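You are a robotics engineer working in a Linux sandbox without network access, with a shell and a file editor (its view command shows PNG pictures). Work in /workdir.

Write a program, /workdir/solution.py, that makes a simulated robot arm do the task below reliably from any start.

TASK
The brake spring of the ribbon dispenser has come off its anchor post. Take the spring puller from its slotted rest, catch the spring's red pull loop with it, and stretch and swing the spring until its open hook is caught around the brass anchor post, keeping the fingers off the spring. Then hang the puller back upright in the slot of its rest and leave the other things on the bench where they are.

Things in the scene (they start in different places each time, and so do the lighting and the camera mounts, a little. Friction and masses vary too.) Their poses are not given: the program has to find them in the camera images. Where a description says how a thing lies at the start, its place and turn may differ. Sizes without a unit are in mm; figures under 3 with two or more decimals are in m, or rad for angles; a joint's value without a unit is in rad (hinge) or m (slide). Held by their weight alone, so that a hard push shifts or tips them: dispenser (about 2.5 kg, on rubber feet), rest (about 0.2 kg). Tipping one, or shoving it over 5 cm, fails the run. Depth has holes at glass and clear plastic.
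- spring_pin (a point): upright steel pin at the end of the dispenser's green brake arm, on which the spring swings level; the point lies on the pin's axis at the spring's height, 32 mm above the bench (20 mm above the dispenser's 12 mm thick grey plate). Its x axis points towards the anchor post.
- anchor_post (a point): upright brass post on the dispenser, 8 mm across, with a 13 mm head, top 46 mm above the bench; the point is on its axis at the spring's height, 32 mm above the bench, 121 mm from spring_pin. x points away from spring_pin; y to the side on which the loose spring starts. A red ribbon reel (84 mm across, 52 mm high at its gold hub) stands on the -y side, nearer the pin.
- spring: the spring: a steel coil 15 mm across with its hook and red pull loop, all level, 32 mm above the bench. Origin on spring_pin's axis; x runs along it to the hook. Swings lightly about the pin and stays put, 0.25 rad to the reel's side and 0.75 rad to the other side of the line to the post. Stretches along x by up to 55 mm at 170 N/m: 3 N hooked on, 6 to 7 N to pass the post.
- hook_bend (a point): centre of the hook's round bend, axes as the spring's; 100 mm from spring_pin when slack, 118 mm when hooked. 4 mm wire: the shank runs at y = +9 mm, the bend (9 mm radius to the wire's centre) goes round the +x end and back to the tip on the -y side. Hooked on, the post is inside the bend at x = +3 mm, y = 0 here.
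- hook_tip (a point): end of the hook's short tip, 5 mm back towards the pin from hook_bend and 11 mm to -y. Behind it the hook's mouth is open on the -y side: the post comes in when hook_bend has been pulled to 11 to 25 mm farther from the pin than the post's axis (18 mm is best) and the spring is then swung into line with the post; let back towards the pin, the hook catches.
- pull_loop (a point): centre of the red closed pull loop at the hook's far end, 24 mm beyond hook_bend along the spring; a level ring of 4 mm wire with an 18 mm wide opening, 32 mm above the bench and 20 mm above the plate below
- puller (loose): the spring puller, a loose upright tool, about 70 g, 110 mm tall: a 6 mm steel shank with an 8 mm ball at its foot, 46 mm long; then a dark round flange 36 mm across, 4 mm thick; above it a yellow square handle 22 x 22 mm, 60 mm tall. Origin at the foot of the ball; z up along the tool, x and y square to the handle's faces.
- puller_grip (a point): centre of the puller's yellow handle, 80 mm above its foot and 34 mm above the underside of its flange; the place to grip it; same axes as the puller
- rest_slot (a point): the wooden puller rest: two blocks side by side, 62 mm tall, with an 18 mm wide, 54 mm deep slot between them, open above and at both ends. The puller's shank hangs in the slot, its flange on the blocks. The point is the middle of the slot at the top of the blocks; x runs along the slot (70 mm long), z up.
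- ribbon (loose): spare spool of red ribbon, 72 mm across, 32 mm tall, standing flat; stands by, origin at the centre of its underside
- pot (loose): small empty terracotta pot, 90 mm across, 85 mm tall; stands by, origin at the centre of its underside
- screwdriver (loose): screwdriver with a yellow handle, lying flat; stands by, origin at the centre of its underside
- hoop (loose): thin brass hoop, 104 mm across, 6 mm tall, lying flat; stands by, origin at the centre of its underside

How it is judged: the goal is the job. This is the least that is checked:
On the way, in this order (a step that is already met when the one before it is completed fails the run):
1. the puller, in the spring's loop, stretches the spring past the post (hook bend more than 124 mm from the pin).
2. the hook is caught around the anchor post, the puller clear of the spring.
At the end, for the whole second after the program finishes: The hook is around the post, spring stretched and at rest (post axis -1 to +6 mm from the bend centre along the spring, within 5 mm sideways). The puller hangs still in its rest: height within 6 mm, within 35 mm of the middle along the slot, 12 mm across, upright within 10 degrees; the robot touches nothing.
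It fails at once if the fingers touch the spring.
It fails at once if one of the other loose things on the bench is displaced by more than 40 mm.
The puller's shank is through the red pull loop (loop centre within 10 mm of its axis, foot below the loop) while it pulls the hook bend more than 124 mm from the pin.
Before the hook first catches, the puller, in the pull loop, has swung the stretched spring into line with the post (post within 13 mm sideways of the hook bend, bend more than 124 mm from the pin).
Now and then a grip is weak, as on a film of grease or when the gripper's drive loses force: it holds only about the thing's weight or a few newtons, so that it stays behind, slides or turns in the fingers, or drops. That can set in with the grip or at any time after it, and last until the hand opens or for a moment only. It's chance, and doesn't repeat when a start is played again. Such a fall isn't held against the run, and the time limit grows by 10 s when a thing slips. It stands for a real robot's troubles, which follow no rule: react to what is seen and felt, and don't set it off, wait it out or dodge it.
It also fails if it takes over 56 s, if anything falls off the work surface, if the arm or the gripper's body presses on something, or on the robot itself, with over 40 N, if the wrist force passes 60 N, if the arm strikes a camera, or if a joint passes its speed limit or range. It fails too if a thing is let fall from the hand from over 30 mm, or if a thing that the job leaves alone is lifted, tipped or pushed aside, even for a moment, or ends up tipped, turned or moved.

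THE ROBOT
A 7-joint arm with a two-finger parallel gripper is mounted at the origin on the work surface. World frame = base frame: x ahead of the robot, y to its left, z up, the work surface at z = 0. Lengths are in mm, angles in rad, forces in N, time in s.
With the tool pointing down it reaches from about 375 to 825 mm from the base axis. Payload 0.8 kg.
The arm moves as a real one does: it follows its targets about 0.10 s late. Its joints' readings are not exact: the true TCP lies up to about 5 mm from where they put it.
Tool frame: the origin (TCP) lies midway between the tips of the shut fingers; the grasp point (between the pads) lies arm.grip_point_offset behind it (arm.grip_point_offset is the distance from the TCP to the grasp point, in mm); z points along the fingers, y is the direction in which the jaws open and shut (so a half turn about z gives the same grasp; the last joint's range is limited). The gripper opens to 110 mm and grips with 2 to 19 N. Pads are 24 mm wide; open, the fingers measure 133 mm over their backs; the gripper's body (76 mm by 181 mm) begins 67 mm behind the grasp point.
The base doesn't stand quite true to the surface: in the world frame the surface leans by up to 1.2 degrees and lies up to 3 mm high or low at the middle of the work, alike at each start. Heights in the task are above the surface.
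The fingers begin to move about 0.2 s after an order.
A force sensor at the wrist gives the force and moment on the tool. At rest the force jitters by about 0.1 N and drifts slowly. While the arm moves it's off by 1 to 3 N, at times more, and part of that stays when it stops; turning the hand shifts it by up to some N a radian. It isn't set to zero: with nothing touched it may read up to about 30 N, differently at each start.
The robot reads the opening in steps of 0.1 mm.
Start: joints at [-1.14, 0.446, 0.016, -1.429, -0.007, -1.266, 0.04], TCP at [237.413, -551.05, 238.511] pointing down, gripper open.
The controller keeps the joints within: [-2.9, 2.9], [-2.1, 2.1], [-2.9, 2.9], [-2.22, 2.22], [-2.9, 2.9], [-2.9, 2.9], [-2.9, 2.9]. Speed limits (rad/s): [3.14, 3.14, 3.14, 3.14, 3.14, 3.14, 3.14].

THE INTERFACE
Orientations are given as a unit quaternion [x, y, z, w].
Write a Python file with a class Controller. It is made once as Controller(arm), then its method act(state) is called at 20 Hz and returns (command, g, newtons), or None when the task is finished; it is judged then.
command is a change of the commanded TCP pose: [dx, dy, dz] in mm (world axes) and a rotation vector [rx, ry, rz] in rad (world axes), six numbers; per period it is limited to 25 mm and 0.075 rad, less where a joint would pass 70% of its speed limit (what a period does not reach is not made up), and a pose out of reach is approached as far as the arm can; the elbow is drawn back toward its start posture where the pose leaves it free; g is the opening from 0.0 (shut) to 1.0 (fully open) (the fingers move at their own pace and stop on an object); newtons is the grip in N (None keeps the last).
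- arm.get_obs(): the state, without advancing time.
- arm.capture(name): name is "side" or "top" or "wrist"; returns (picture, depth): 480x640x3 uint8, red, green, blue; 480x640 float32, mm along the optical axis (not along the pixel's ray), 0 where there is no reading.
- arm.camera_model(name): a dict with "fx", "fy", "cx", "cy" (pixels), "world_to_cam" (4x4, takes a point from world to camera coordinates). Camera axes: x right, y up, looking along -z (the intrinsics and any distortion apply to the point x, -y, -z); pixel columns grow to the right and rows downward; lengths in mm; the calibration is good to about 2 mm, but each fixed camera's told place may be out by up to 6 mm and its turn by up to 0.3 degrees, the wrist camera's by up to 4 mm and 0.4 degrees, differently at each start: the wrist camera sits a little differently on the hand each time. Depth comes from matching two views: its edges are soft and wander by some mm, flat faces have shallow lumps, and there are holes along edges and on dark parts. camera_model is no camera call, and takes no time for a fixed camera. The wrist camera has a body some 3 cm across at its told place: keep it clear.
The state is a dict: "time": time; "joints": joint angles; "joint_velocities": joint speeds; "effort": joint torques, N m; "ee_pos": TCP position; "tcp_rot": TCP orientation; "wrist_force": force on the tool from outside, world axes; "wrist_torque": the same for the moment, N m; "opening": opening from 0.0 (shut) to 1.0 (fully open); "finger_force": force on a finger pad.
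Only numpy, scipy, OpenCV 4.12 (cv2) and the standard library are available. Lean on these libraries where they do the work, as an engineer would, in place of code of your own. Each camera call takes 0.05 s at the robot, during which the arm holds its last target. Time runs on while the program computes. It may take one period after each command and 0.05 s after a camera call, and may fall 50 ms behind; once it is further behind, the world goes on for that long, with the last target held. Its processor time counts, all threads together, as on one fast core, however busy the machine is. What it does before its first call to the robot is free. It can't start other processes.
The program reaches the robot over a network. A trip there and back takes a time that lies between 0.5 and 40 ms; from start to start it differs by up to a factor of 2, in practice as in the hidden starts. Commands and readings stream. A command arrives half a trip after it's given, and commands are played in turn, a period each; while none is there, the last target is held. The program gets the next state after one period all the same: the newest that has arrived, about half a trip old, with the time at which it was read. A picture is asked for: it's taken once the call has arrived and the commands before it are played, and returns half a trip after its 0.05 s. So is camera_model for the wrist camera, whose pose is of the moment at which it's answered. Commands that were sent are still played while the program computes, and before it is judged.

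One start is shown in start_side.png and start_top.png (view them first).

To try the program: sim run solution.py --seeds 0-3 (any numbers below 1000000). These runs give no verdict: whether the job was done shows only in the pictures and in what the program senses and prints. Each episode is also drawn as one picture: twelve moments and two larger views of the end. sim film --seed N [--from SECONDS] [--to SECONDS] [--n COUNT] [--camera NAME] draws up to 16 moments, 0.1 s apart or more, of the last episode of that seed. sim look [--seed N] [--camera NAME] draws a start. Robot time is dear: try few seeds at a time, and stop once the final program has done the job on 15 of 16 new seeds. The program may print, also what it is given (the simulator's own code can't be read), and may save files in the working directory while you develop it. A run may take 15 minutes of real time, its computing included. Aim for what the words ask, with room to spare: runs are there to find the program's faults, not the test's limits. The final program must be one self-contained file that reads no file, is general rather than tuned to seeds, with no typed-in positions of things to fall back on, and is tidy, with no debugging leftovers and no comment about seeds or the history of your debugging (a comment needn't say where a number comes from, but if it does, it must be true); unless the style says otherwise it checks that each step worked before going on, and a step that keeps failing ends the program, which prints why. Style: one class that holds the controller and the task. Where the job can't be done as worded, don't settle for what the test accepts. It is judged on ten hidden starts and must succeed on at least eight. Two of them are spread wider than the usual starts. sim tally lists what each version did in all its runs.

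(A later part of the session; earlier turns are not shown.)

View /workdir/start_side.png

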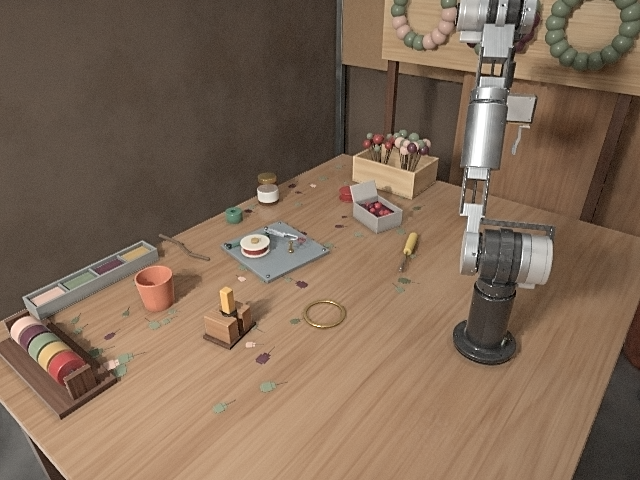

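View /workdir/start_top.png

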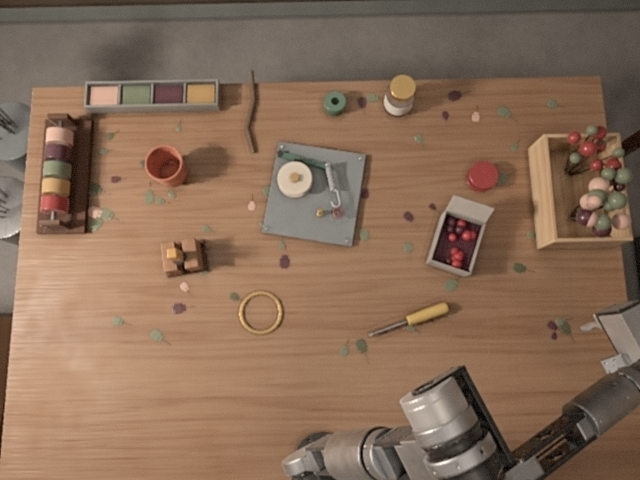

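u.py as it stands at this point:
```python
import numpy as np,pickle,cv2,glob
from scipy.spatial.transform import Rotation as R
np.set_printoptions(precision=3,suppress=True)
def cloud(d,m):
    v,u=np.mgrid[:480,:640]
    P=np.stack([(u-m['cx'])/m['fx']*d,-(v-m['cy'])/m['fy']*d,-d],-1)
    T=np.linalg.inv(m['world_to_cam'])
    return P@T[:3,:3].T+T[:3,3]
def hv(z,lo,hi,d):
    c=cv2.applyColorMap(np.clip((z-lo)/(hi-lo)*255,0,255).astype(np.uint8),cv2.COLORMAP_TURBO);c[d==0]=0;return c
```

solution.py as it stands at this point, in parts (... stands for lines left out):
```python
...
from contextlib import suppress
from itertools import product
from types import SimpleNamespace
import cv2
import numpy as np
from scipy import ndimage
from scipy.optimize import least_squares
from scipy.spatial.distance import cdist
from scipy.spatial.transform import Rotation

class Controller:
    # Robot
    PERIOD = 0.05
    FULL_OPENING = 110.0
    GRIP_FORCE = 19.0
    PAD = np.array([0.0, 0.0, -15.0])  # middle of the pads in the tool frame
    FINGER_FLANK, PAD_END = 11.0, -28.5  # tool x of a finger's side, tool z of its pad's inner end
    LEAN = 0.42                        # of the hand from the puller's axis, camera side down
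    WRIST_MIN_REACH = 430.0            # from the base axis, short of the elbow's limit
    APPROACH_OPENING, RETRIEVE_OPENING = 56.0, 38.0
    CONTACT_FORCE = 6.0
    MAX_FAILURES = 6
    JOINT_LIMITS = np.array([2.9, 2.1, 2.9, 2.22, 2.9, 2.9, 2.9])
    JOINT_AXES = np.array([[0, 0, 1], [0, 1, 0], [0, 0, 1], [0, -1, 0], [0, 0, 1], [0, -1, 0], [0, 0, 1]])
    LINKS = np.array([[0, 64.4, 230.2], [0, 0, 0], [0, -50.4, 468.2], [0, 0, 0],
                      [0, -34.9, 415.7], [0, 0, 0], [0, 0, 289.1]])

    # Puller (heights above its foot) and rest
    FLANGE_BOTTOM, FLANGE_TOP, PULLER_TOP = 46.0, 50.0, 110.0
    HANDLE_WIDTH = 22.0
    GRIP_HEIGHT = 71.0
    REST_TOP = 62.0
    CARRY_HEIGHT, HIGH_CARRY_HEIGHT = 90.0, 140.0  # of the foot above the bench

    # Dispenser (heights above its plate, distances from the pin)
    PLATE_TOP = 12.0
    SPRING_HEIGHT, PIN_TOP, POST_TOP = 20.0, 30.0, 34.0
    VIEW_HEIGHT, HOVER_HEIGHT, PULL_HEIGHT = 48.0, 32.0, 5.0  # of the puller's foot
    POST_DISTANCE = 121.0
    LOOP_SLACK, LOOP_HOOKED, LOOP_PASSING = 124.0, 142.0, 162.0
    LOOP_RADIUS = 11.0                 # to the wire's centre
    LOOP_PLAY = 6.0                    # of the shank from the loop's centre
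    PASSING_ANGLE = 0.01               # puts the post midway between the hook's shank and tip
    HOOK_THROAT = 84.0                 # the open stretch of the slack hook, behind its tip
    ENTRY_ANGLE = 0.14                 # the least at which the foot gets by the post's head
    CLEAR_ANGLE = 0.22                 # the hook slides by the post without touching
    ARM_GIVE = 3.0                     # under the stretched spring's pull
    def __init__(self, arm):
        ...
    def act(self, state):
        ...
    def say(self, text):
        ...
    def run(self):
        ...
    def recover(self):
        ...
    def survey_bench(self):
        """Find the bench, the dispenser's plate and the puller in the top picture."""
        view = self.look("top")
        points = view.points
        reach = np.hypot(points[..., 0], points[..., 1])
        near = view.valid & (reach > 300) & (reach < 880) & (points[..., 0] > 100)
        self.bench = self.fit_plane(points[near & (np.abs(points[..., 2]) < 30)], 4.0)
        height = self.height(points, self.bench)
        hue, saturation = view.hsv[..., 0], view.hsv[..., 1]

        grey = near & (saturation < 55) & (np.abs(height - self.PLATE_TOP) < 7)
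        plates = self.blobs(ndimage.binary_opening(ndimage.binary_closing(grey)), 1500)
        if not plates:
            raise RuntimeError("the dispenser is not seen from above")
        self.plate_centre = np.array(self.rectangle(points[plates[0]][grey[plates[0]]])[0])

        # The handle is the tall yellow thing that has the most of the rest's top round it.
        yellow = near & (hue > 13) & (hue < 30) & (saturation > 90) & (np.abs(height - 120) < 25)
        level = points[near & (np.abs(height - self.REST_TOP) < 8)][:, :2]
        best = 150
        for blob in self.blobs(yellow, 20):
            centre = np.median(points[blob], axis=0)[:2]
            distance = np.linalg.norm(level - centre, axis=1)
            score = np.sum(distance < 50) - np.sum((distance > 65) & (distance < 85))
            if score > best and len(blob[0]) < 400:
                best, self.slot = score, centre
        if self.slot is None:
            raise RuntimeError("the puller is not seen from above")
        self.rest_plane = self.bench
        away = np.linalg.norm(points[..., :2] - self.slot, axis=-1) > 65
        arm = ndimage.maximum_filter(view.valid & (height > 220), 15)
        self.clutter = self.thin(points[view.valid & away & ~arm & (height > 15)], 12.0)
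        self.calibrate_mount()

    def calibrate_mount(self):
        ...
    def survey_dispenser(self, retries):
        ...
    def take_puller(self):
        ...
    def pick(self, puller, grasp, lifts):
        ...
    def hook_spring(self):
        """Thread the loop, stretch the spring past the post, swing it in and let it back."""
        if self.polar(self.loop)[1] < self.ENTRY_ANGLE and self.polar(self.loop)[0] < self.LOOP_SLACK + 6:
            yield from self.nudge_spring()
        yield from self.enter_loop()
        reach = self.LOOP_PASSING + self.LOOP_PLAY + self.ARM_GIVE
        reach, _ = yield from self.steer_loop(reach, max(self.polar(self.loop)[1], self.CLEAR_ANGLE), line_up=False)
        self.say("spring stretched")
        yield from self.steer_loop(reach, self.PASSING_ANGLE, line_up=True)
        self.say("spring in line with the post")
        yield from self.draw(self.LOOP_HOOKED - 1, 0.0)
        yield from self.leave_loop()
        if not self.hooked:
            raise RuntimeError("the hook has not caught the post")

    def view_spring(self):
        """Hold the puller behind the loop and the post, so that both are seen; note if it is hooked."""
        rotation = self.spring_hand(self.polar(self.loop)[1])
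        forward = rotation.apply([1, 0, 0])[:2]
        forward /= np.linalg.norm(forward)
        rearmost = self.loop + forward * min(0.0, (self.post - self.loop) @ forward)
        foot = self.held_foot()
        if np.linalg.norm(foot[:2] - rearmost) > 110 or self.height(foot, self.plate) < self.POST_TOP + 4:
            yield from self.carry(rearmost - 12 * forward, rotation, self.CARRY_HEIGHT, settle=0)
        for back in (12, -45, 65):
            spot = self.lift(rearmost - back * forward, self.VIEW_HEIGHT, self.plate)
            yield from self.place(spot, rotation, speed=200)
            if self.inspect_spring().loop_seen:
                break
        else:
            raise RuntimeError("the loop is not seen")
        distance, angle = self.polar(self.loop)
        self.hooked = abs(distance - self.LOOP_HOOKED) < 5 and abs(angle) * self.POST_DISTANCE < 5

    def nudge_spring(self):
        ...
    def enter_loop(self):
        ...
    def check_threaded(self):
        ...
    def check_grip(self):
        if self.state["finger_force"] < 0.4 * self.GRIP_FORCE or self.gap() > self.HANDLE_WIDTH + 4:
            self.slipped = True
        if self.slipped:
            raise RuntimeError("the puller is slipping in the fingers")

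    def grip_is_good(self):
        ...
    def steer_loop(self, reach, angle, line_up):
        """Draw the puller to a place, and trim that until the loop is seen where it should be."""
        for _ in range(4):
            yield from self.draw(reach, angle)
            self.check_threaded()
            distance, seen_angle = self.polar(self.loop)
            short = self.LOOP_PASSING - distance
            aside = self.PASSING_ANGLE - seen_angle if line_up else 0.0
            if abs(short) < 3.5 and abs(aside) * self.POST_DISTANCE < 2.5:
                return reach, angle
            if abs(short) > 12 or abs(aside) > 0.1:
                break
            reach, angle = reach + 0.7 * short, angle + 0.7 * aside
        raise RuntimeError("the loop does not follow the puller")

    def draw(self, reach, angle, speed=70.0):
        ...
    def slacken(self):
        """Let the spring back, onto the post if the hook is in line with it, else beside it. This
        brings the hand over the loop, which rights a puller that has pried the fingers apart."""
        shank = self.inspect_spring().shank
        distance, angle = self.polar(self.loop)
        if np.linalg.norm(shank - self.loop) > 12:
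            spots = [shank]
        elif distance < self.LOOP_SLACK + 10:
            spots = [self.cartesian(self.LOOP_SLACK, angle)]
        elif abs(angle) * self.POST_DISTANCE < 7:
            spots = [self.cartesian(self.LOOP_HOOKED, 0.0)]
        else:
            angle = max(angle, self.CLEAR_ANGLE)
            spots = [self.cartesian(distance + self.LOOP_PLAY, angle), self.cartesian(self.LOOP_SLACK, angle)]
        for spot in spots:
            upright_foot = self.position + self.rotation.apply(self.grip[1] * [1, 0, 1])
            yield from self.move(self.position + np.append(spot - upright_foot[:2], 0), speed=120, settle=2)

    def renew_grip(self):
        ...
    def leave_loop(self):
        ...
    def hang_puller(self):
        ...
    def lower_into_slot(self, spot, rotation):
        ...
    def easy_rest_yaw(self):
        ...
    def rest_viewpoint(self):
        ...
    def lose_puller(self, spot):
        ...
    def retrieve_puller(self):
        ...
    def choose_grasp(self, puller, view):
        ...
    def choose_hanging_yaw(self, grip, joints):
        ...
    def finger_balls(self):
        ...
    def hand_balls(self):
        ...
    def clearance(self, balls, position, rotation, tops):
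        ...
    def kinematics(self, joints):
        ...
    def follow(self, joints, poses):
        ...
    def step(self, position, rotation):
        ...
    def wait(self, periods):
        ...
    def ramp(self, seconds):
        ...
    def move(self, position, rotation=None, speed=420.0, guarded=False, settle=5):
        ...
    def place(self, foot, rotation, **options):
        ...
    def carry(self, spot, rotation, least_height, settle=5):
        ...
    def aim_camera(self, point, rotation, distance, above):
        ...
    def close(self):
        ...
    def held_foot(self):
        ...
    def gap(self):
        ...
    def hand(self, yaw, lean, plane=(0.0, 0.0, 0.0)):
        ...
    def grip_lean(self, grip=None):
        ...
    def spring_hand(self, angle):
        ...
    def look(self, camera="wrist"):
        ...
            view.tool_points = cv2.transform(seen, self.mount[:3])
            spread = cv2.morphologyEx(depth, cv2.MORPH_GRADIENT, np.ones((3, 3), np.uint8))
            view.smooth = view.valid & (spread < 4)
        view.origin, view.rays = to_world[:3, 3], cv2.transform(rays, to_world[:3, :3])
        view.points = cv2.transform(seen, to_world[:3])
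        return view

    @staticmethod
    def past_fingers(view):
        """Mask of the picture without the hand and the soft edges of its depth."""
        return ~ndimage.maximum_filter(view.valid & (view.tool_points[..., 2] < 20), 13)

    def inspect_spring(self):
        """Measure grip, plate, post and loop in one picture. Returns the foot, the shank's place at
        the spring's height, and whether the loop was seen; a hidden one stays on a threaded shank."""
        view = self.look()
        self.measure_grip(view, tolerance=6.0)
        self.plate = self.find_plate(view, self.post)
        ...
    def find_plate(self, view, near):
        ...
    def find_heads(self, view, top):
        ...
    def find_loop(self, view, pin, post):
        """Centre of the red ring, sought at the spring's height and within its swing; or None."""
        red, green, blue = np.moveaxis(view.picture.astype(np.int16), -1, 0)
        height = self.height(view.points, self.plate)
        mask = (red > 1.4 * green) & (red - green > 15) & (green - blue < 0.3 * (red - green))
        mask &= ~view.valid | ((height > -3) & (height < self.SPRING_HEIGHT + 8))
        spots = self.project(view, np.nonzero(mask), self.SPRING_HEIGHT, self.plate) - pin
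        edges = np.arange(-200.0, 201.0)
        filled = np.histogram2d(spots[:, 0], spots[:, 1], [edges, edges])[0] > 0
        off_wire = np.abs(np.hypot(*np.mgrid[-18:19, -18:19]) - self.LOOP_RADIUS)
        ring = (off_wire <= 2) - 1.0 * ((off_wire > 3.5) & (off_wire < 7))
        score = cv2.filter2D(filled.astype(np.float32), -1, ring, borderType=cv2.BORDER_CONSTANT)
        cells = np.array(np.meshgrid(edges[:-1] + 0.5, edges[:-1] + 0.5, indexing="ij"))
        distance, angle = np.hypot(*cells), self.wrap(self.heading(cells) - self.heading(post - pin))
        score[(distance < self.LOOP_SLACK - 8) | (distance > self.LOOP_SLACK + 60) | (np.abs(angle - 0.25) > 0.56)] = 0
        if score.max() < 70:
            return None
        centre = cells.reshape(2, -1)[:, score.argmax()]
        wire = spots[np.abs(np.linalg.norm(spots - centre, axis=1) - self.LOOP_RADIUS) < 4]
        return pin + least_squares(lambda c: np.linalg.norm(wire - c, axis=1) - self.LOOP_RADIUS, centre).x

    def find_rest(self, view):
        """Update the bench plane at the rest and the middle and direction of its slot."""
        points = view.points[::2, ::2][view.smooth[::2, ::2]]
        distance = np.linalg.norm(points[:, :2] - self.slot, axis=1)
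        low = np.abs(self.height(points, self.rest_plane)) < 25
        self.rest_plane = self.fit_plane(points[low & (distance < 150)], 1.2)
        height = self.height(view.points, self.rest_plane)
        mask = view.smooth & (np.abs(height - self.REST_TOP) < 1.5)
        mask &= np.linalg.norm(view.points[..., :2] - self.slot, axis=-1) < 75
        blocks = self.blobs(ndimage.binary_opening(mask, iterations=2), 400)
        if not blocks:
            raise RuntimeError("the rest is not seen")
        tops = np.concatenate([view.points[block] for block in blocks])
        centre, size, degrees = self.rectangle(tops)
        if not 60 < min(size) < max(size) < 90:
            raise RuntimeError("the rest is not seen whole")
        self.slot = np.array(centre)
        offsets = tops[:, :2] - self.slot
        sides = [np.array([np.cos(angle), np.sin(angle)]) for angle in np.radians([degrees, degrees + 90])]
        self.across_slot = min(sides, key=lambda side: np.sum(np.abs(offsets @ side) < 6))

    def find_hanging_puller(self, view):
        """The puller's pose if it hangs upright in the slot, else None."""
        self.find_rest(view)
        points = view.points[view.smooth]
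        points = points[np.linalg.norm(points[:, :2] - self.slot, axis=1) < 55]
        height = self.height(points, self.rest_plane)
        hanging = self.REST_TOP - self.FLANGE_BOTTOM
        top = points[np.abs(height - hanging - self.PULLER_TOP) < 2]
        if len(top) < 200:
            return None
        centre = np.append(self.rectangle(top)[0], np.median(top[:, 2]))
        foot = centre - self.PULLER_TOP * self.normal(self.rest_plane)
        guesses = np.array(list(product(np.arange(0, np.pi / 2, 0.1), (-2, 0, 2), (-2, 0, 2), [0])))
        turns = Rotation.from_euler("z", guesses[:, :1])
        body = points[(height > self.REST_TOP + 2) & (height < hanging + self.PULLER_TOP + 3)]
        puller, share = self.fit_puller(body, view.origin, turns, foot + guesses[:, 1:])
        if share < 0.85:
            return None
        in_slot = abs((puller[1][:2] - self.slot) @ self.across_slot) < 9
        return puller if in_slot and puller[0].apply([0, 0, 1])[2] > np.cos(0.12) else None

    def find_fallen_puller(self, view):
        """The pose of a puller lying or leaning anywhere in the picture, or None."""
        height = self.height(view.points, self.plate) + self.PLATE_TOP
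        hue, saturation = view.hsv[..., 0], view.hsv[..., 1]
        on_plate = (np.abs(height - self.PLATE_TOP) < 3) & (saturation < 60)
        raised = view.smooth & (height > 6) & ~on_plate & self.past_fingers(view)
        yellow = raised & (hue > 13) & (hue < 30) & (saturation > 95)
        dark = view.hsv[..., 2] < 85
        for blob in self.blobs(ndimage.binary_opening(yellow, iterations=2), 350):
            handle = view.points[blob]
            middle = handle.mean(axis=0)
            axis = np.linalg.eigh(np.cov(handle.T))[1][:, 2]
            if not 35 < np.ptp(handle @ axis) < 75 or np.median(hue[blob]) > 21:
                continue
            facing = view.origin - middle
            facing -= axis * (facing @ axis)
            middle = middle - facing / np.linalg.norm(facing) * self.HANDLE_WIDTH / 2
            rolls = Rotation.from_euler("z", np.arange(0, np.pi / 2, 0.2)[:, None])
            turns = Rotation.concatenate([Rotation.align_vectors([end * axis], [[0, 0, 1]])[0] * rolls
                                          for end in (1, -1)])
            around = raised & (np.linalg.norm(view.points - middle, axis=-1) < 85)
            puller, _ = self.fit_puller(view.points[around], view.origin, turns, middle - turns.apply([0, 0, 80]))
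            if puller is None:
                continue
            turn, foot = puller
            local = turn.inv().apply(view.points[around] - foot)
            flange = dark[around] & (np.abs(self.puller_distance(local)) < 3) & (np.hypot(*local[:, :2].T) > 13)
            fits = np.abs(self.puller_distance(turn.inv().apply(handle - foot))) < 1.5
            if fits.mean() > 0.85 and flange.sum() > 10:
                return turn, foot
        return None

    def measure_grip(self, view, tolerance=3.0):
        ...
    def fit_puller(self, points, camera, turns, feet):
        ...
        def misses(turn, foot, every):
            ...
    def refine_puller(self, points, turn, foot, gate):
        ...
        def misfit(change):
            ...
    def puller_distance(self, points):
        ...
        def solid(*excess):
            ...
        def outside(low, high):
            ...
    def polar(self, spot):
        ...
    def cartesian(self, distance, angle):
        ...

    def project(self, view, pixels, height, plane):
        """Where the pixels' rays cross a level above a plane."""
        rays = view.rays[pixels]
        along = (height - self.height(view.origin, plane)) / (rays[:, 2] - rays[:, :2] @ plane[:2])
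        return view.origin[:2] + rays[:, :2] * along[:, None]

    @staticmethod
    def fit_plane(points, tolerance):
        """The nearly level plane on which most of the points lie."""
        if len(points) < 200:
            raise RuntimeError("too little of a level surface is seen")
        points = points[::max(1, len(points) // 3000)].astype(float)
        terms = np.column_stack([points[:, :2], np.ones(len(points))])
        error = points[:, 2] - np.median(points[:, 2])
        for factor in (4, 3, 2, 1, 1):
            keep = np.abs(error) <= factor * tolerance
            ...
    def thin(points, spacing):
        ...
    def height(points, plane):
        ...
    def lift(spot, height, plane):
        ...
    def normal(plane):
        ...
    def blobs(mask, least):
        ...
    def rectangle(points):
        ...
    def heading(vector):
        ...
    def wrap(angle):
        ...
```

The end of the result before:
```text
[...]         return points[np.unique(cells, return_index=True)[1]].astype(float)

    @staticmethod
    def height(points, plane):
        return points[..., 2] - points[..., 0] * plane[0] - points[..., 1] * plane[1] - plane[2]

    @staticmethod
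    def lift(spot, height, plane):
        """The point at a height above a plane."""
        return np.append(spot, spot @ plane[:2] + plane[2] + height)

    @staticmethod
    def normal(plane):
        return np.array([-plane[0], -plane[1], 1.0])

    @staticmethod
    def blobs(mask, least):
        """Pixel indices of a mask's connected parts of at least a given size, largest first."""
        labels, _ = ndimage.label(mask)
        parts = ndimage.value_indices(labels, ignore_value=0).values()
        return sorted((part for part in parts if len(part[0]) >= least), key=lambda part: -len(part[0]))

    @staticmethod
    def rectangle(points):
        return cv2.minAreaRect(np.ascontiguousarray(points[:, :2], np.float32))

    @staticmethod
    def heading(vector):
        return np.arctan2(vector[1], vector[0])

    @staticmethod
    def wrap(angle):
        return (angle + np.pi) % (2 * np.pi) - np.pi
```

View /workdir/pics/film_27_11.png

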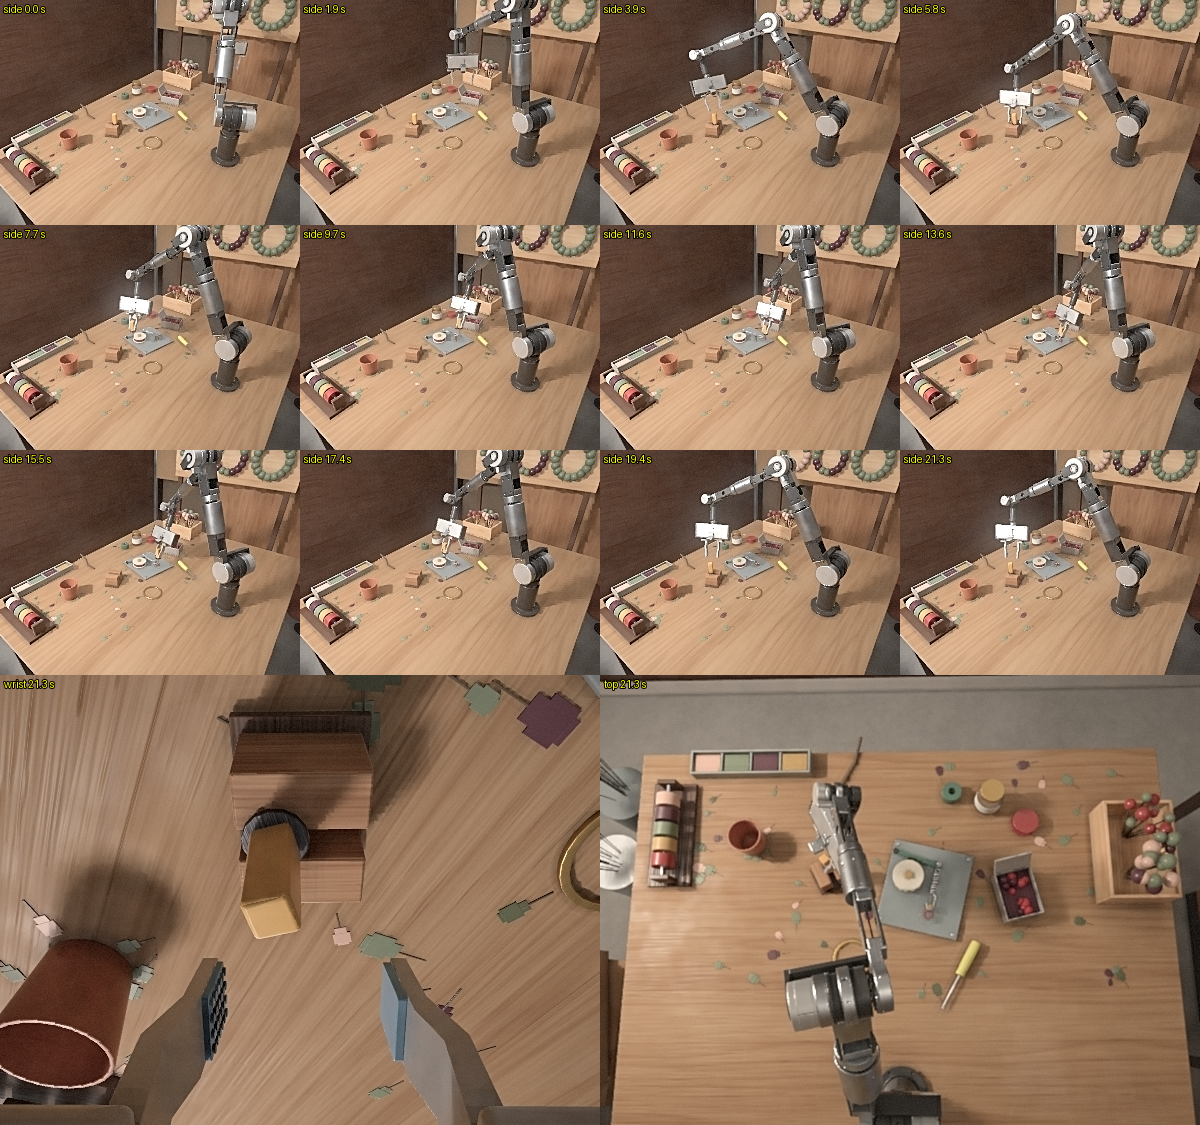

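```bash
cd /workdir; python3 - <<'E'
from u import *
for f in sorted(glob.glob('d/r*.pkl')):
    log=pickle.load(open(f,'rb'))[1];g=np.array([l['opening']*110 for l in log]);ff=np.array([l['finger_force'] for l in log])
    k=abs(g-22.2)<.8;k=k&np.roll(k,3)&np.roll(k,-3);print(f,np.percentile(ff[k],[0,1,50,100]))
E
cat > p12.py <<'E'
exec(open('ed.py').read())
rep("yellow = near & (hue > 13) & (hue < 30) & (saturation > 90)","yellow = near & (hue > 8) & (hue < 30) & (saturation > 75)")
rep("yellow = raised & (hue > 13)","yellow = raised & (hue > 12)")
rep("MAX_FAILURES = 6","MAX_FAILURES = 8")
rep("        points = view.points[::2, ::2][view.smooth[::2, ::2]]\n","        points = view.points[::2, ::2][(view.smooth & (view.hsv[..., 1] > 40))[::2, ::2]]\n")
rep("0.4 * self.GRIP_FORCE","0.8 * self.GRIP_FORCE")
rep("                return reach, angle\n","                return reach\n")
rep("""        if self.polar(self.loop)[1] < self.ENTRY_ANGLE and self.polar(self.loop)[0] < self.LOOP_SLACK + 6:
""","""        distance, angle = self.polar(self.loop)
        if angle < self.ENTRY_ANGLE and distance < self.LOOP_SLACK + 6:
""")
rep("        reach, _ = yield from self.steer_loop(reach, max(self.polar(self.loop)[1], self.CLEAR_ANGLE), line_up=False)\n",
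"        angle = max(self.polar(self.loop)[1], self.CLEAR_ANGLE)\n        reach = yield from self.steer_loop(reach, angle, line_up=False)\n")
rep("""        score[(distance < self.LOOP_SLACK - 8) | (distance > self.LOOP_SLACK + 60) | (np.abs(angle - 0.25) > 0.56)] = 0
""","""        score *= (distance > self.LOOP_SLACK - 8) & (distance < self.LOOP_SLACK + 60)
        score *= (angle > self.SWING[0] - 0.06) & (angle < self.SWING[1] + 0.06)
""")
rep("    LOOP_RADIUS = 11.0 ","    SWING = (-0.25, 0.75)              # the spring's range of angles from the line to the post\n    LOOP_RADIUS = 11.0 ")
rep("""        centre = np.append(self.rectangle(top)[0], np.median(top[:, 2]))
        foot = centre - self.PULLER_TOP * self.normal(self.rest_plane)
""","""        foot = self.lift(self.rectangle(top)[0] + self.PULLER_TOP * self.rest_plane[:2], hanging, self.rest_plane)
""")
rep('''    @staticmethod
    def normal(plane):
        return np.array([-plane[0], -plane[1], 1.0])

''','')
rep("    FINGER_FLANK, PAD_END = 11.0, -28.5  # tool x of a finger's side, tool z of its pad's inner end\n",
"    PAD_END = -28.5                    # tool z of a pad's inner end\n    FINGER_FLANK = 11.0                # tool x of a finger's side\n")
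open('solution.py','w').write(s)
E
python3 p12.py; sed -n 240,735p solution.py; awk 'length>120' solution.py
```

```text
d/r518_-12.pkl [18.959 18.959 18.96  19.09 ]
d/r521_38.pkl [18.941 18.941 18.967 19.063]
d/r523_-16.pkl [18.939 18.943 18.998 19.019]
d/r530_-71.pkl [18.955 18.955 18.957 19.044]
d/r547_35.pkl [18.209 18.209 18.998 19.014]
d/r548_99.pkl [18.817 18.829 18.995 19.043]
d/r577_-23.pkl [ 4.806  8.911 18.999 19.034]
d/r584_140.pkl [18.739 18.74  18.977 19.055]
d/r586_-1.pkl [18.998 18.998 19.    19.033]
d/r608_11.pkl [ 3.908  3.908 18.995 19.037]
d/r619_-27.pkl [18.847 18.862 18.969 19.048]
d/r627_-58.pkl [ 3.839 18.974 18.977 19.039]
d/r631_54.pkl [18.896 18.897 18.9   19.058]
        self.hung, self.lost_at = False, None
        self.grip = (self.rotation.inv() * puller[0], self.rotation.inv().apply(puller[1] - self.position))
        for lift in lifts:
            yield from self.move(grasp + lift, speed=220, settle=0)
        yield from self.wait(5)
        self.measure_grip(self.look(), tolerance=8.0)

    def hook_spring(self):
        """Thread the loop, stretch the spring past the post, swing it in and let it back."""
        distance, angle = self.polar(self.loop)
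        if angle < self.ENTRY_ANGLE and distance < self.LOOP_SLACK + 6:
            yield from self.nudge_spring()
        yield from self.enter_loop()
        reach = self.LOOP_PASSING + self.LOOP_PLAY + self.ARM_GIVE
        angle = max(self.polar(self.loop)[1], self.CLEAR_ANGLE)
        reach = yield from self.steer_loop(reach, angle, line_up=False)
        self.say("spring stretched")
        yield from self.steer_loop(reach, self.PASSING_ANGLE, line_up=True)
        self.say("spring in line with the post")
        yield from self.draw(self.LOOP_HOOKED - 1, 0.0)
        yield from self.leave_loop()
        if not self.hooked:
            raise RuntimeError("the hook has not caught the post")

    def view_spring(self):
        """Hold the puller behind the loop and the post, so that both are seen; note if it is hooked."""
        rotation = self.spring_hand(self.polar(self.loop)[1])
        forward = rotation.apply([1, 0, 0])[:2]
        forward /= np.linalg.norm(forward)
        rearmost = self.loop + forward * min(0.0, (self.post - self.loop) @ forward)
        foot = self.held_foot()
        if np.linalg.norm(foot[:2] - rearmost) > 110 or self.height(foot, self.plate) < self.POST_TOP + 4:
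            yield from self.carry(rearmost - 12 * forward, rotation, self.CARRY_HEIGHT, settle=0)
        for back in (12, -45, 65):
            spot = self.lift(rearmost - back * forward, self.VIEW_HEIGHT, self.plate)
            yield from self.place(spot, rotation, speed=200)
            if self.inspect_spring().loop_seen:
                break
        else:
            raise RuntimeError("the loop is not seen")
        distance, angle = self.polar(self.loop)
        self.hooked = abs(distance - self.LOOP_HOOKED) < 5 and abs(angle) * self.POST_DISTANCE < 5

    def nudge_spring(self):
        """Push a slack spring that lies too near the post aside, with the shank in the hook's throat."""
        angle = self.polar(self.loop)[1]
        spot, rotation = self.cartesian(self.HOOK_THROAT, angle - 0.05), self.spring_hand(angle)
        yield from self.place(self.lift(spot, self.VIEW_HEIGHT, self.plate), rotation, speed=200)
        blocked = yield from self.place(self.lift(spot, self.PULL_HEIGHT + 3, self.plate), rotation,
                                        speed=70, guarded=True, settle=2)
        if not blocked:
            yield from self.draw(self.HOOK_THROAT, self.CLEAR_ANGLE + 0.15, speed=40)
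            yield from self.draw(self.HOOK_THROAT, self.CLEAR_ANGLE + 0.06)
        yield from self.move(self.position + [0, 0, self.VIEW_HEIGHT - self.PULL_HEIGHT], speed=100, settle=0)
        yield from self.view_spring()
        if self.polar(self.loop)[1] < self.ENTRY_ANGLE:
            raise RuntimeError("the spring does not swing clear of the post")
        self.say("spring pushed clear of the post")

    def enter_loop(self):
        """Line the foot up over the loop and lower it through."""
        rotation = self.spring_hand(self.polar(self.loop)[1])
        yield from self.place(self.lift(self.loop, self.VIEW_HEIGHT - 4, self.plate), rotation, speed=200, settle=0)
        for _ in range(4):
            yield from self.place(self.lift(self.loop, self.HOVER_HEIGHT, self.plate), rotation, speed=100)
            seen = self.inspect_spring()
            self.check_grip()
            if seen.loop_seen and np.linalg.norm(seen.foot[:2] - self.loop) < 2.5:
                break
        else:
            raise RuntimeError("the foot does not line up with the loop")
        self.in_loop = True
        target = self.lift(self.loop, self.PULL_HEIGHT, self.plate)
        if (yield from self.place(target, rotation, speed=70, guarded=True, settle=3)):
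            raise RuntimeError("the foot met something on the way into the loop")
        self.check_threaded()
        self.say("puller in the loop")

    def check_threaded(self):
        seen = self.inspect_spring()
        self.check_grip()
        deep = self.height(seen.foot, self.plate) < self.PULL_HEIGHT + 6
        if not (seen.loop_seen and deep and np.linalg.norm(seen.shank - self.loop) < 9.5):
            raise RuntimeError("the shank is not seen to be through the loop")

    def check_grip(self):
        if self.state["finger_force"] < 0.8 * self.GRIP_FORCE or self.gap() > self.HANDLE_WIDTH + 4:
            self.slipped = True
        if self.slipped:
            raise RuntimeError("the puller is slipping in the fingers")

    def grip_is_good(self):
        """Whether the puller sits low enough and square enough in the fingers to pull with."""
        z = self.grip[0].inv().apply(self.PAD - self.grip[1])[2]
        square = self.gap() < self.HANDLE_WIDTH + 2
        return square and abs(z - self.GRIP_HEIGHT) < 12 and abs(self.grip_lean() - self.LEAN) < 0.2

    def steer_loop(self, reach, angle, line_up):
        """Draw the puller to a place, and trim that until the loop is seen where it should be."""
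        for _ in range(4):
            yield from self.draw(reach, angle)
            self.check_threaded()
            distance, seen_angle = self.polar(self.loop)
            short = self.LOOP_PASSING - distance
            aside = self.PASSING_ANGLE - seen_angle if line_up else 0.0
            if abs(short) < 3.5 and abs(aside) * self.POST_DISTANCE < 2.5:
                return reach
            if abs(short) > 12 or abs(aside) > 0.1:
                break
            reach, angle = reach + 0.7 * short, angle + 0.7 * aside
        raise RuntimeError("the loop does not follow the puller")

    def draw(self, reach, angle, speed=70.0):
        """Move the puller's foot along a spiral about the pin, the jaws along the spring."""
        start_reach, start_angle = self.polar(self.held_foot()[:2])
        length = np.hypot(reach - start_reach, reach * (angle - start_angle))
        for share in self.ramp(length / speed):
            now = start_angle + share * (angle - start_angle)
            spot = self.cartesian(start_reach + share * (reach - start_reach), now)
            rotation = self.spring_hand(now)
            foot = self.lift(spot, self.PULL_HEIGHT, self.plate)
            yield from self.step(foot - rotation.apply(self.grip[1]), rotation)
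            self.check_grip()
        yield from self.wait(5)

    def slacken(self):
        """Let the spring back, onto the post if the hook is in line with it, else beside it. This
        brings the hand over the loop, which rights a puller that has pried the fingers apart."""
        shank = self.inspect_spring().shank
        distance, angle = self.polar(self.loop)
        if np.linalg.norm(shank - self.loop) > 12:
            spots = [shank]
        elif distance < self.LOOP_SLACK + 10:
            spots = [self.cartesian(self.LOOP_SLACK, angle)]
        elif abs(angle) * self.POST_DISTANCE < 7:
            spots = [self.cartesian(self.LOOP_HOOKED, 0.0)]
        else:
            angle = max(angle, self.CLEAR_ANGLE)
            spots = [self.cartesian(distance + self.LOOP_PLAY, angle), self.cartesian(self.LOOP_SLACK, angle)]
        for spot in spots:
            upright_foot = self.position + self.rotation.apply(self.grip[1] * [1, 0, 1])
            yield from self.move(self.position + np.append(spot - upright_foot[:2], 0), speed=120, settle=2)

    def renew_grip(self):
        """Stand the puller upright on the plate and open the fingers too briefly for it to topple."""
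        foot = self.inspect_spring().foot
        rotation = self.spring_hand(self.polar(self.loop)[1])
        position = self.lift(foot[:2], 0.0, self.plate) - rotation.apply(self.grip[1] * [1, 0, 1])
        position[2] += max(0.0, self.POST_TOP + 12 - self.height(position, self.plate))
        yield from self.move(position, rotation, speed=50, guarded=True, settle=3)
        grip, self.grip = self.grip, None
        self.opening = self.gap() + 8
        yield from self.wait(2)
        yield from self.close()
        self.grip = grip
        yield from self.wait(1)
        self.measure_grip(self.look())
        self.slipped = False
        self.say("grip renewed")

    def leave_loop(self):
        """Centre the shank in the slack loop, lift it out and see whether the hook holds."""
        for _ in range(3):
            shank = self.inspect_spring().shank
            self.check_grip()
            offset = self.loop - shank
            if not 3 < np.linalg.norm(offset) < 10:
                break
            yield from self.move(self.position + np.append(0.6 * offset, 0), speed=70)
        for rise in (14.0, 28.0):
            if (yield from self.move(self.position + [0, 0, rise], speed=100, guarded=True, settle=2)):
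                raise RuntimeError("the puller is caught in the loop")
            self.measure_grip(self.look())
            self.check_grip()
        self.in_loop = False
        yield from self.view_spring()
        self.say(f"puller out of the loop, spring {'hooked' if self.hooked else 'loose'}")

    def hang_puller(self):
        """Lower the shank into the slot until the flange bears, let go and look."""
        yaw = self.rest_yaw
        askew = abs(self.grip_lean() - self.LEAN) > 0.3
        if askew:
            yaw = self.choose_hanging_yaw(self.grip, self.state["joints"])
            if yaw is None:
                raise RuntimeError("the arm cannot reach the rest with the puller held like this")
        spot = self.held_foot()[:2]
        if askew or np.linalg.norm(spot - self.slot) > 20 or abs((spot - self.slot) @ self.across_slot) > 4:
            height = self.HIGH_CARRY_HEIGHT if askew else self.CARRY_HEIGHT
            yield from self.carry(self.slot, self.hand(yaw, self.grip_lean(), self.rest_plane), height)
            view = self.look()
            self.measure_grip(view)
            if not askew:
                with suppress(RuntimeError):
                    self.find_rest(view)
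            spot = self.slot
        yield from self.lower_into_slot(spot, self.hand(yaw, self.grip_lean(), self.rest_plane))
        self.lose_puller(self.slot)
        self.opening = self.APPROACH_OPENING
        yield from self.wait(10)
        yield from self.move(self.position + [0, 0, 75], speed=220, settle=0 if askew else 5)
        if askew:
            yield from self.move(*self.rest_viewpoint())
        if self.find_hanging_puller(self.look()) is None:
            raise RuntimeError("the puller does not hang in its rest")
        self.hung, self.lost_at = True, None
        self.say("puller hung up")

    def lower_into_slot(self, spot, rotation):
        """Feel the foot's way in, trying to either side if it lands on a block."""
        hanging = self.REST_TOP - self.FLANGE_BOTTOM
        entry = min(self.REST_TOP + 8, self.height(self.held_foot(), self.rest_plane))
        for aside in (0.0, 5.0, -5.0):
            goal = self.lift(spot + aside * self.across_slot, hanging, self.rest_plane)
            yield from self.place(goal + [0, 0, entry - hanging], rotation, settle=2)
            yield from self.place(goal + [0, 0, 5], rotation, speed=100, guarded=True, settle=0)
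            if self.height(self.held_foot(), self.rest_plane) < self.REST_TOP - 15:
                yield from self.place(goal, rotation, speed=25, guarded=True, settle=2)
                return
        yield from self.move(self.position + [0, 0, 30])
        raise RuntimeError("the foot does not find the slot")

    def easy_rest_yaw(self):
        """A yaw at the rest from which the hand turns little on its way to the spring."""
        return (self.heading(self.slot) + self.heading(self.post) + self.side) / 2

    def rest_viewpoint(self):
        return self.lift(self.slot, 160.0, self.rest_plane), self.hand(self.rest_yaw, self.LEAN)

    # ------------------------------------------------------- a fallen puller

    def lose_puller(self, spot):
        self.grip, self.in_loop, self.hung, self.lost_at = None, False, False, np.array(spot)

    def retrieve_puller(self):
        """Look for the puller round where it was lost, and pick it up unless it hangs in the rest."""
        self.opening = self.APPROACH_OPENING
        yield from self.wait(6)
        rise = 160 - self.height(self.position, self.plate)
        if rise > 10:
            yield from self.move(self.position + [0, 0, rise], settle=0)
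        if np.linalg.norm(self.lost_at - self.slot) < 30:
            yield from self.move(*self.rest_viewpoint())
            with suppress(RuntimeError):
                if self.find_hanging_puller(self.look()) is not None:
                    self.hung, self.lost_at = True, None
                    return
        self.opening = self.FULL_OPENING
        for offset in ([0, 0], [0, 160], [0, -160], [-110, 0], [150, 0]):
            spot = self.lost_at + offset
            rotation = self.hand(self.heading(spot), -0.15)
            yield from self.aim_camera(self.lift(spot, 0.0, self.plate), rotation, 390.0, 0.0)
            view = self.look()
            puller = self.find_fallen_puller(view)
            if puller is not None:
                break
        else:
            raise RuntimeError("the fallen puller is not found")
        self.lost_at = (puller[1] + puller[0].apply([0, 0, self.FLANGE_TOP]))[:2]
        self.say("fallen puller found")
        grasp, rotation = self.choose_grasp(puller, view)
        self.opening = self.RETRIEVE_OPENING
        yield from self.move(grasp + [0, 0, 130], rotation, settle=0)
        yield from self.move(grasp + [0, 0, 35], settle=3)
        axis = puller[0].apply([0, 0, 1])
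        unthread = [self.FLANGE_BOTTOM * axis] if axis[2] > 0.3 else []
        yield from self.pick(puller, grasp, unthread + [[0, 0, 130]])
        self.say("puller picked up")

    def choose_grasp(self, puller, view):
        """The clear, reachable grasp from which the hand leans least when the puller is upright."""
        turn, foot = puller
        near = view.valid & (np.linalg.norm(view.points[..., :2] - self.lost_at, axis=-1) < 220)
        near &= self.past_fingers(view)
        distance = self.puller_distance(turn.inv().apply(view.points[near] - foot))
        things = view.points[near][(distance > 14) | ((distance > 4) & view.smooth[near])]
        close = self.thin(things[np.linalg.norm(things[:, :2] - self.lost_at, axis=1) < 90], 3.0)
        far = self.clutter[np.linalg.norm(self.clutter[:, :2] - self.lost_at, axis=1) < 400]
        coarse = np.vstack([self.thin(things, 10.0), far])
        for lean, sign, face in product(np.arange(self.LEAN, 1.7, 0.14), (1, -1), range(4)):
            rotation = turn * self.hand(face * np.pi / 2, sign * lean)
            if rotation.apply([0, 0, 1])[2] > -0.68 or abs(rotation.apply([0, 1, 0])[2]) > 0.55:
                continue
            for height, raised in product((78.0, 90.0, 102.0), (0.0, 3.0, 6.0, 9.0, 12.0)):
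                grasp = foot + turn.apply([0, 0, height]) + [0, 0, raised] - rotation.apply(self.PAD)
                if self.clearance(self.finger_balls(), grasp, rotation, close) > 2:
                    break
            else:
                continue
            if self.clearance(self.hand_balls(), grasp, rotation, coarse) < 4:
                continue
            above = (grasp + [0, 0, 130], rotation)
            joints = self.follow(self.state["joints"], [above, (grasp, rotation), above])
            grip = (rotation.inv() * turn, rotation.inv().apply(foot - grasp))
            if joints is not None and self.choose_hanging_yaw(grip, joints) is not None:
                return grasp, rotation
        raise RuntimeError("there is no clear way to grip the fallen puller")

    def choose_hanging_yaw(self, grip, joints):
        """A yaw at which a puller held askew can be hung up, or None."""
        lean = self.grip_lean(grip)
        now = self.heading(self.kinematics(joints)[1].apply([0, 1, 0])) + np.pi / 2
        hanging = self.lift(self.slot, self.REST_TOP - self.FLANGE_BOTTOM, self.rest_plane)
        for change in sorted(np.arange(-2.8, 2.9, 0.35), key=abs):
            rotation = self.hand(now + change, lean, self.rest_plane)
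            position = hanging - rotation.apply(grip[1])
            if self.clearance(self.hand_balls(), position, rotation, self.clutter) < 15:
                continue
            above = (position + [0, 0, self.HIGH_CARRY_HEIGHT], rotation)
            if self.follow(joints, [above, (position, rotation), above, self.rest_viewpoint()]) is not None:
                return now + change
        return None

    def finger_balls(self):
        """Balls (x, y, z, radius) in the tool frame that cover the fingers as they close."""
        sides = np.outer([-1, 1], [self.HANDLE_WIDTH / 2 + 5.5, self.RETRIEVE_OPENING / 2 + 5.5]).ravel()
        return np.array(list(product((-7, 0, 7), sides, np.arange(-4.5, -70, -9), [5.5])))

    def hand_balls(self):
        """Balls that cover the gripper's body, the wrist and the camera."""
        body = product((-18, 18), np.linspace(-71, 71, 5), (-98, -135), [26])
        wrist = product([0], [0], (-200, -245, -290), [50])
        return np.array([*body, *wrist, (*self.mount[:3, 3], 28)])

    def clearance(self, balls, position, rotation, tops):
        """Least distance from balls on the hand to the bench and to columns that end at given points."""
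        centres = position + rotation.apply(balls[:, :3])
        level = cdist(centres[:, :2], tops[:, :2])
        distance = np.hypot(level, np.maximum(centres[:, 2:] - tops[:, 2], 0)).min(axis=1, initial=np.inf)
        bench = self.height(centres, self.plate) + self.PLATE_TOP
        return np.min(np.minimum(distance, bench) - balls[:, 3])

    def kinematics(self, joints):
        """TCP position, rotation and Jacobian (lengths in units of the hand's length)."""
        frame, origins, axes = np.eye(3), [np.zeros(3)], []
        turns = Rotation.from_rotvec(self.JOINT_AXES * joints[:, None]).as_matrix()
        for turn, axis, link in zip(turns, self.JOINT_AXES, self.LINKS):
            axes.append(frame @ axis)
            frame = frame @ turn
            origins.append(origins[-1] + frame @ link)
        levers = (origins[-1] - origins[:-1]) / self.LINKS[-1, 2]
        jacobian = np.hstack([np.cross(axes, levers), axes]).T
        return origins[-1], Rotation.from_matrix(frame * [-1, -1, 1]), jacobian

    def follow(self, joints, poses):
        """Predict the joints after a chain of poses; None if one nears a limit or the wrist straightens."""
        joints = np.array(joints, float)
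        pull = 0.15 * np.array([0, 1, 1, 1, 1, 1, 0])
        for position, rotation in poses:
            for remaining in range(12, 0, -1):
                at, turned, jacobian = self.kinematics(joints)
                error = np.append((position - at) / self.LINKS[-1, 2], (rotation * turned.inv()).as_rotvec())
                inverse = np.linalg.pinv(jacobian)
                drift = pull * (self.home - joints)
                joints += inverse @ (error / remaining - jacobian @ drift) + drift
                if np.any(np.abs(joints) > 0.96 * self.JOINT_LIMITS) or not -2.1 < joints[5] < -0.3 or joints[3] > -0.4:
                    return None
        return joints

    # ---------------------------------------------------------------- motion

    def step(self, position, rotation):
        """One period's command; while the puller is held, feel that it is still there."""
        command = np.concatenate([position - self.position, (rotation * self.rotation.inv()).as_rotvec()])
        self.position, self.rotation = position, rotation
        yield command
        if self.grip is not None and self.gap() < self.HANDLE_WIDTH - 8:
            self.lose_puller(self.state["ee_pos"][:2])
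            raise RuntimeError("the puller has left the fingers")

    def wait(self, periods):
        for _ in range(periods):
            yield from self.step(self.position, self.rotation)

    def ramp(self, seconds):
        """Shares of a smooth move whose top speed would cover it in the given time."""
        t = np.linspace(0, 1, max(4, int(np.ceil(1.5 * seconds / self.PERIOD))) + 1)[1:]
        return t * t * (3 - 2 * t)

    def move(self, position, rotation=None, speed=420.0, guarded=False, settle=5):
        """Move the TCP in a line. A guarded move stops at a vertical force and returns True."""
        start, start_rotation = self.position, self.rotation
        turn = np.zeros(3) if rotation is None else (rotation * start_rotation.inv()).as_rotvec()
        unloaded = self.state["wrist_force"][2]
        for share in self.ramp(max(np.linalg.norm(position - start) / speed, np.linalg.norm(turn) / 1.3)):
            yield from self.step(start + share * (position - start),
                                 Rotation.from_rotvec(share * turn) * start_rotation)
            if guarded and abs(self.state["wrist_force"][2] - unloaded) > self.CONTACT_FORCE:
                yield from self.step(np.array(self.state["ee_pos"], float), self.rotation)
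                yield from self.wait(settle)
                return True
        yield from self.wait(settle)
        return False

    def place(self, foot, rotation, **options):
        """Move the held puller's foot to a point."""
        return (yield from self.move(foot - rotation.apply(self.grip[1]), rotation, **options))

    def carry(self, spot, rotation, least_height, settle=5):
        """Take the puller over a spot, its foot at some height and clear of the things on the way."""
        start = self.held_foot()
        on_way = cdist(self.clutter[:, :2], np.linspace(start[:2], spot, 20)).min(axis=1) < 45
        height = max(least_height, self.height(self.clutter[on_way], self.bench).max(initial=0) + 25)
        goal = self.lift(spot, height - self.PLATE_TOP, self.plate)
        rise = self.height(goal, self.plate) - self.height(start, self.plate)
        if rise > 10:
            yield from self.move(self.position + [0, 0, rise], settle=0)
        yield from self.place(goal, rotation, settle=settle)

    def aim_camera(self, point, rotation, distance, above):
        """See a point from a distance, a given angle above the picture's middle."""
        in_tool = self.mount @ [0, distance * np.sin(above), -distance * np.cos(above), 1]
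        yield from self.move(point - rotation.apply(in_tool[:3]), rotation)

    def close(self):
        self.opening, self.slipped = 0.0, False
        yield from self.wait(6)
        for _ in range(24):
            before = self.gap()
            yield from self.wait(2)
            if before - self.gap() < 0.3:
                break

    def held_foot(self):
        return self.position + self.rotation.apply(self.grip[1])

    def gap(self):
        return self.state["opening"] * self.FULL_OPENING

    def hand(self, yaw, lean, plane=(0.0, 0.0, 0.0)):
        """Hand pointing down at a plane, its camera towards yaw and leaning that way."""
        level = Rotation.from_rotvec([plane[1], -plane[0], 0.0])
        return level * Rotation.from_euler("ZYX", [yaw, lean, np.pi])

    def grip_lean(self, grip=None):
        """The hand's lean at which the held puller is upright."""
        axis = (grip or self.grip)[0].apply([0, 0, 1])
        return np.arctan2(-axis[0], -axis[2])

    def spring_hand(self, angle):
        """Hand with its jaws along the spring, as nearly as the wrist's least reach allows."""
        spot = self.cartesian(self.LOOP_PASSING + self.LOOP_PLAY, angle)
        heading, reach = self.heading(spot), np.linalg.norm(spot)
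        twist = self.wrap(self.heading(self.pin - spot) + self.side * np.pi / 2 - heading)
        offset = self.LINKS[-1, 2] * np.sin(self.LEAN)
        most = np.arccos(np.clip((self.WRIST_MIN_REACH**2 - reach**2 - offset**2) / (2 * reach * offset), -0.5, 0.7))
        return self.hand(heading + np.clip(twist, -most, most), self.grip_lean(), self.plate)

    # ------------------------------------------------------------ perception

    def look(self, camera="wrist"):
        """A picture with its points in the world and, for the wrist camera, in the tool frame."""
        picture, depth = self.arm.capture(camera)
        model = self.arm.camera_model(camera)
        rows, columns = np.indices(depth.shape, dtype=np.float32)
        rays = np.dstack([(columns - model["cx"]) / model["fx"], (model["cy"] - rows) / model["fy"],
                          -np.ones_like(rows)]).astype(np.float32)
        depth = np.where(depth > 0, depth, cv2.medianBlur(depth, 3))
        seen = rays * depth[..., None]
        to_world = np.linalg.inv(model["world_to_cam"])
        view = SimpleNamespace(picture=picture, hsv=cv2.cvtColor(picture, cv2.COLOR_RGB2HSV), valid=depth > 0)
        if camera == "wrist":
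            view.tool = to_world @ np.linalg.inv(self.told_mount)
            to_world = view.tool @ self.mount
            view.tool_points = cv2.transform(seen, self.mount[:3])
            spread = cv2.morphologyEx(depth, cv2.MORPH_GRADIENT, np.ones((3, 3), np.uint8))
            view.smooth = view.valid & (spread < 4)
        view.origin, view.rays = to_world[:3, 3], cv2.transform(rays, to_world[:3, :3])
        view.points = cv2.transform(seen, to_world[:3])
        return view

    @staticmethod
    def past_fingers(view):
        """Mask of the picture without the hand and the soft edges of its depth."""
        return ~ndimage.maximum_filter(view.valid & (view.tool_points[..., 2] < 20), 13)

    def inspect_spring(self):
        """Measure grip, plate, post and loop in one picture. Returns the foot, the shank's place at
        the spring's height, and whether the loop was seen; a hidden one stays on a threaded shank."""
        view = self.look()
        self.measure_grip(view, tolerance=6.0)
        self.plate = self.find_plate(view, self.post)
        for post in self.find_heads(view, self.POST_TOP):
            if np.linalg.norm(post - self.post) < 10:
                self.pin, self.post = self.pin + post - self.post, post
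        foot = view.tool[:3, :3] @ self.grip[1] + view.tool[:3, 3]
        axis = view.tool[:3, :3] @ self.grip[0].apply([0, 0, 1])
        shank = (foot + axis * (self.SPRING_HEIGHT - self.height(foot, self.plate)) / axis[2])[:2]
        loop = self.find_loop(view, self.pin, self.post)
        if loop is not None:
            self.loop = loop
        elif self.in_loop:
            self.loop = shank
        return SimpleNamespace(foot=foot, shank=shank, loop_seen=loop is not None)

    def find_plate(self, view, near):
```

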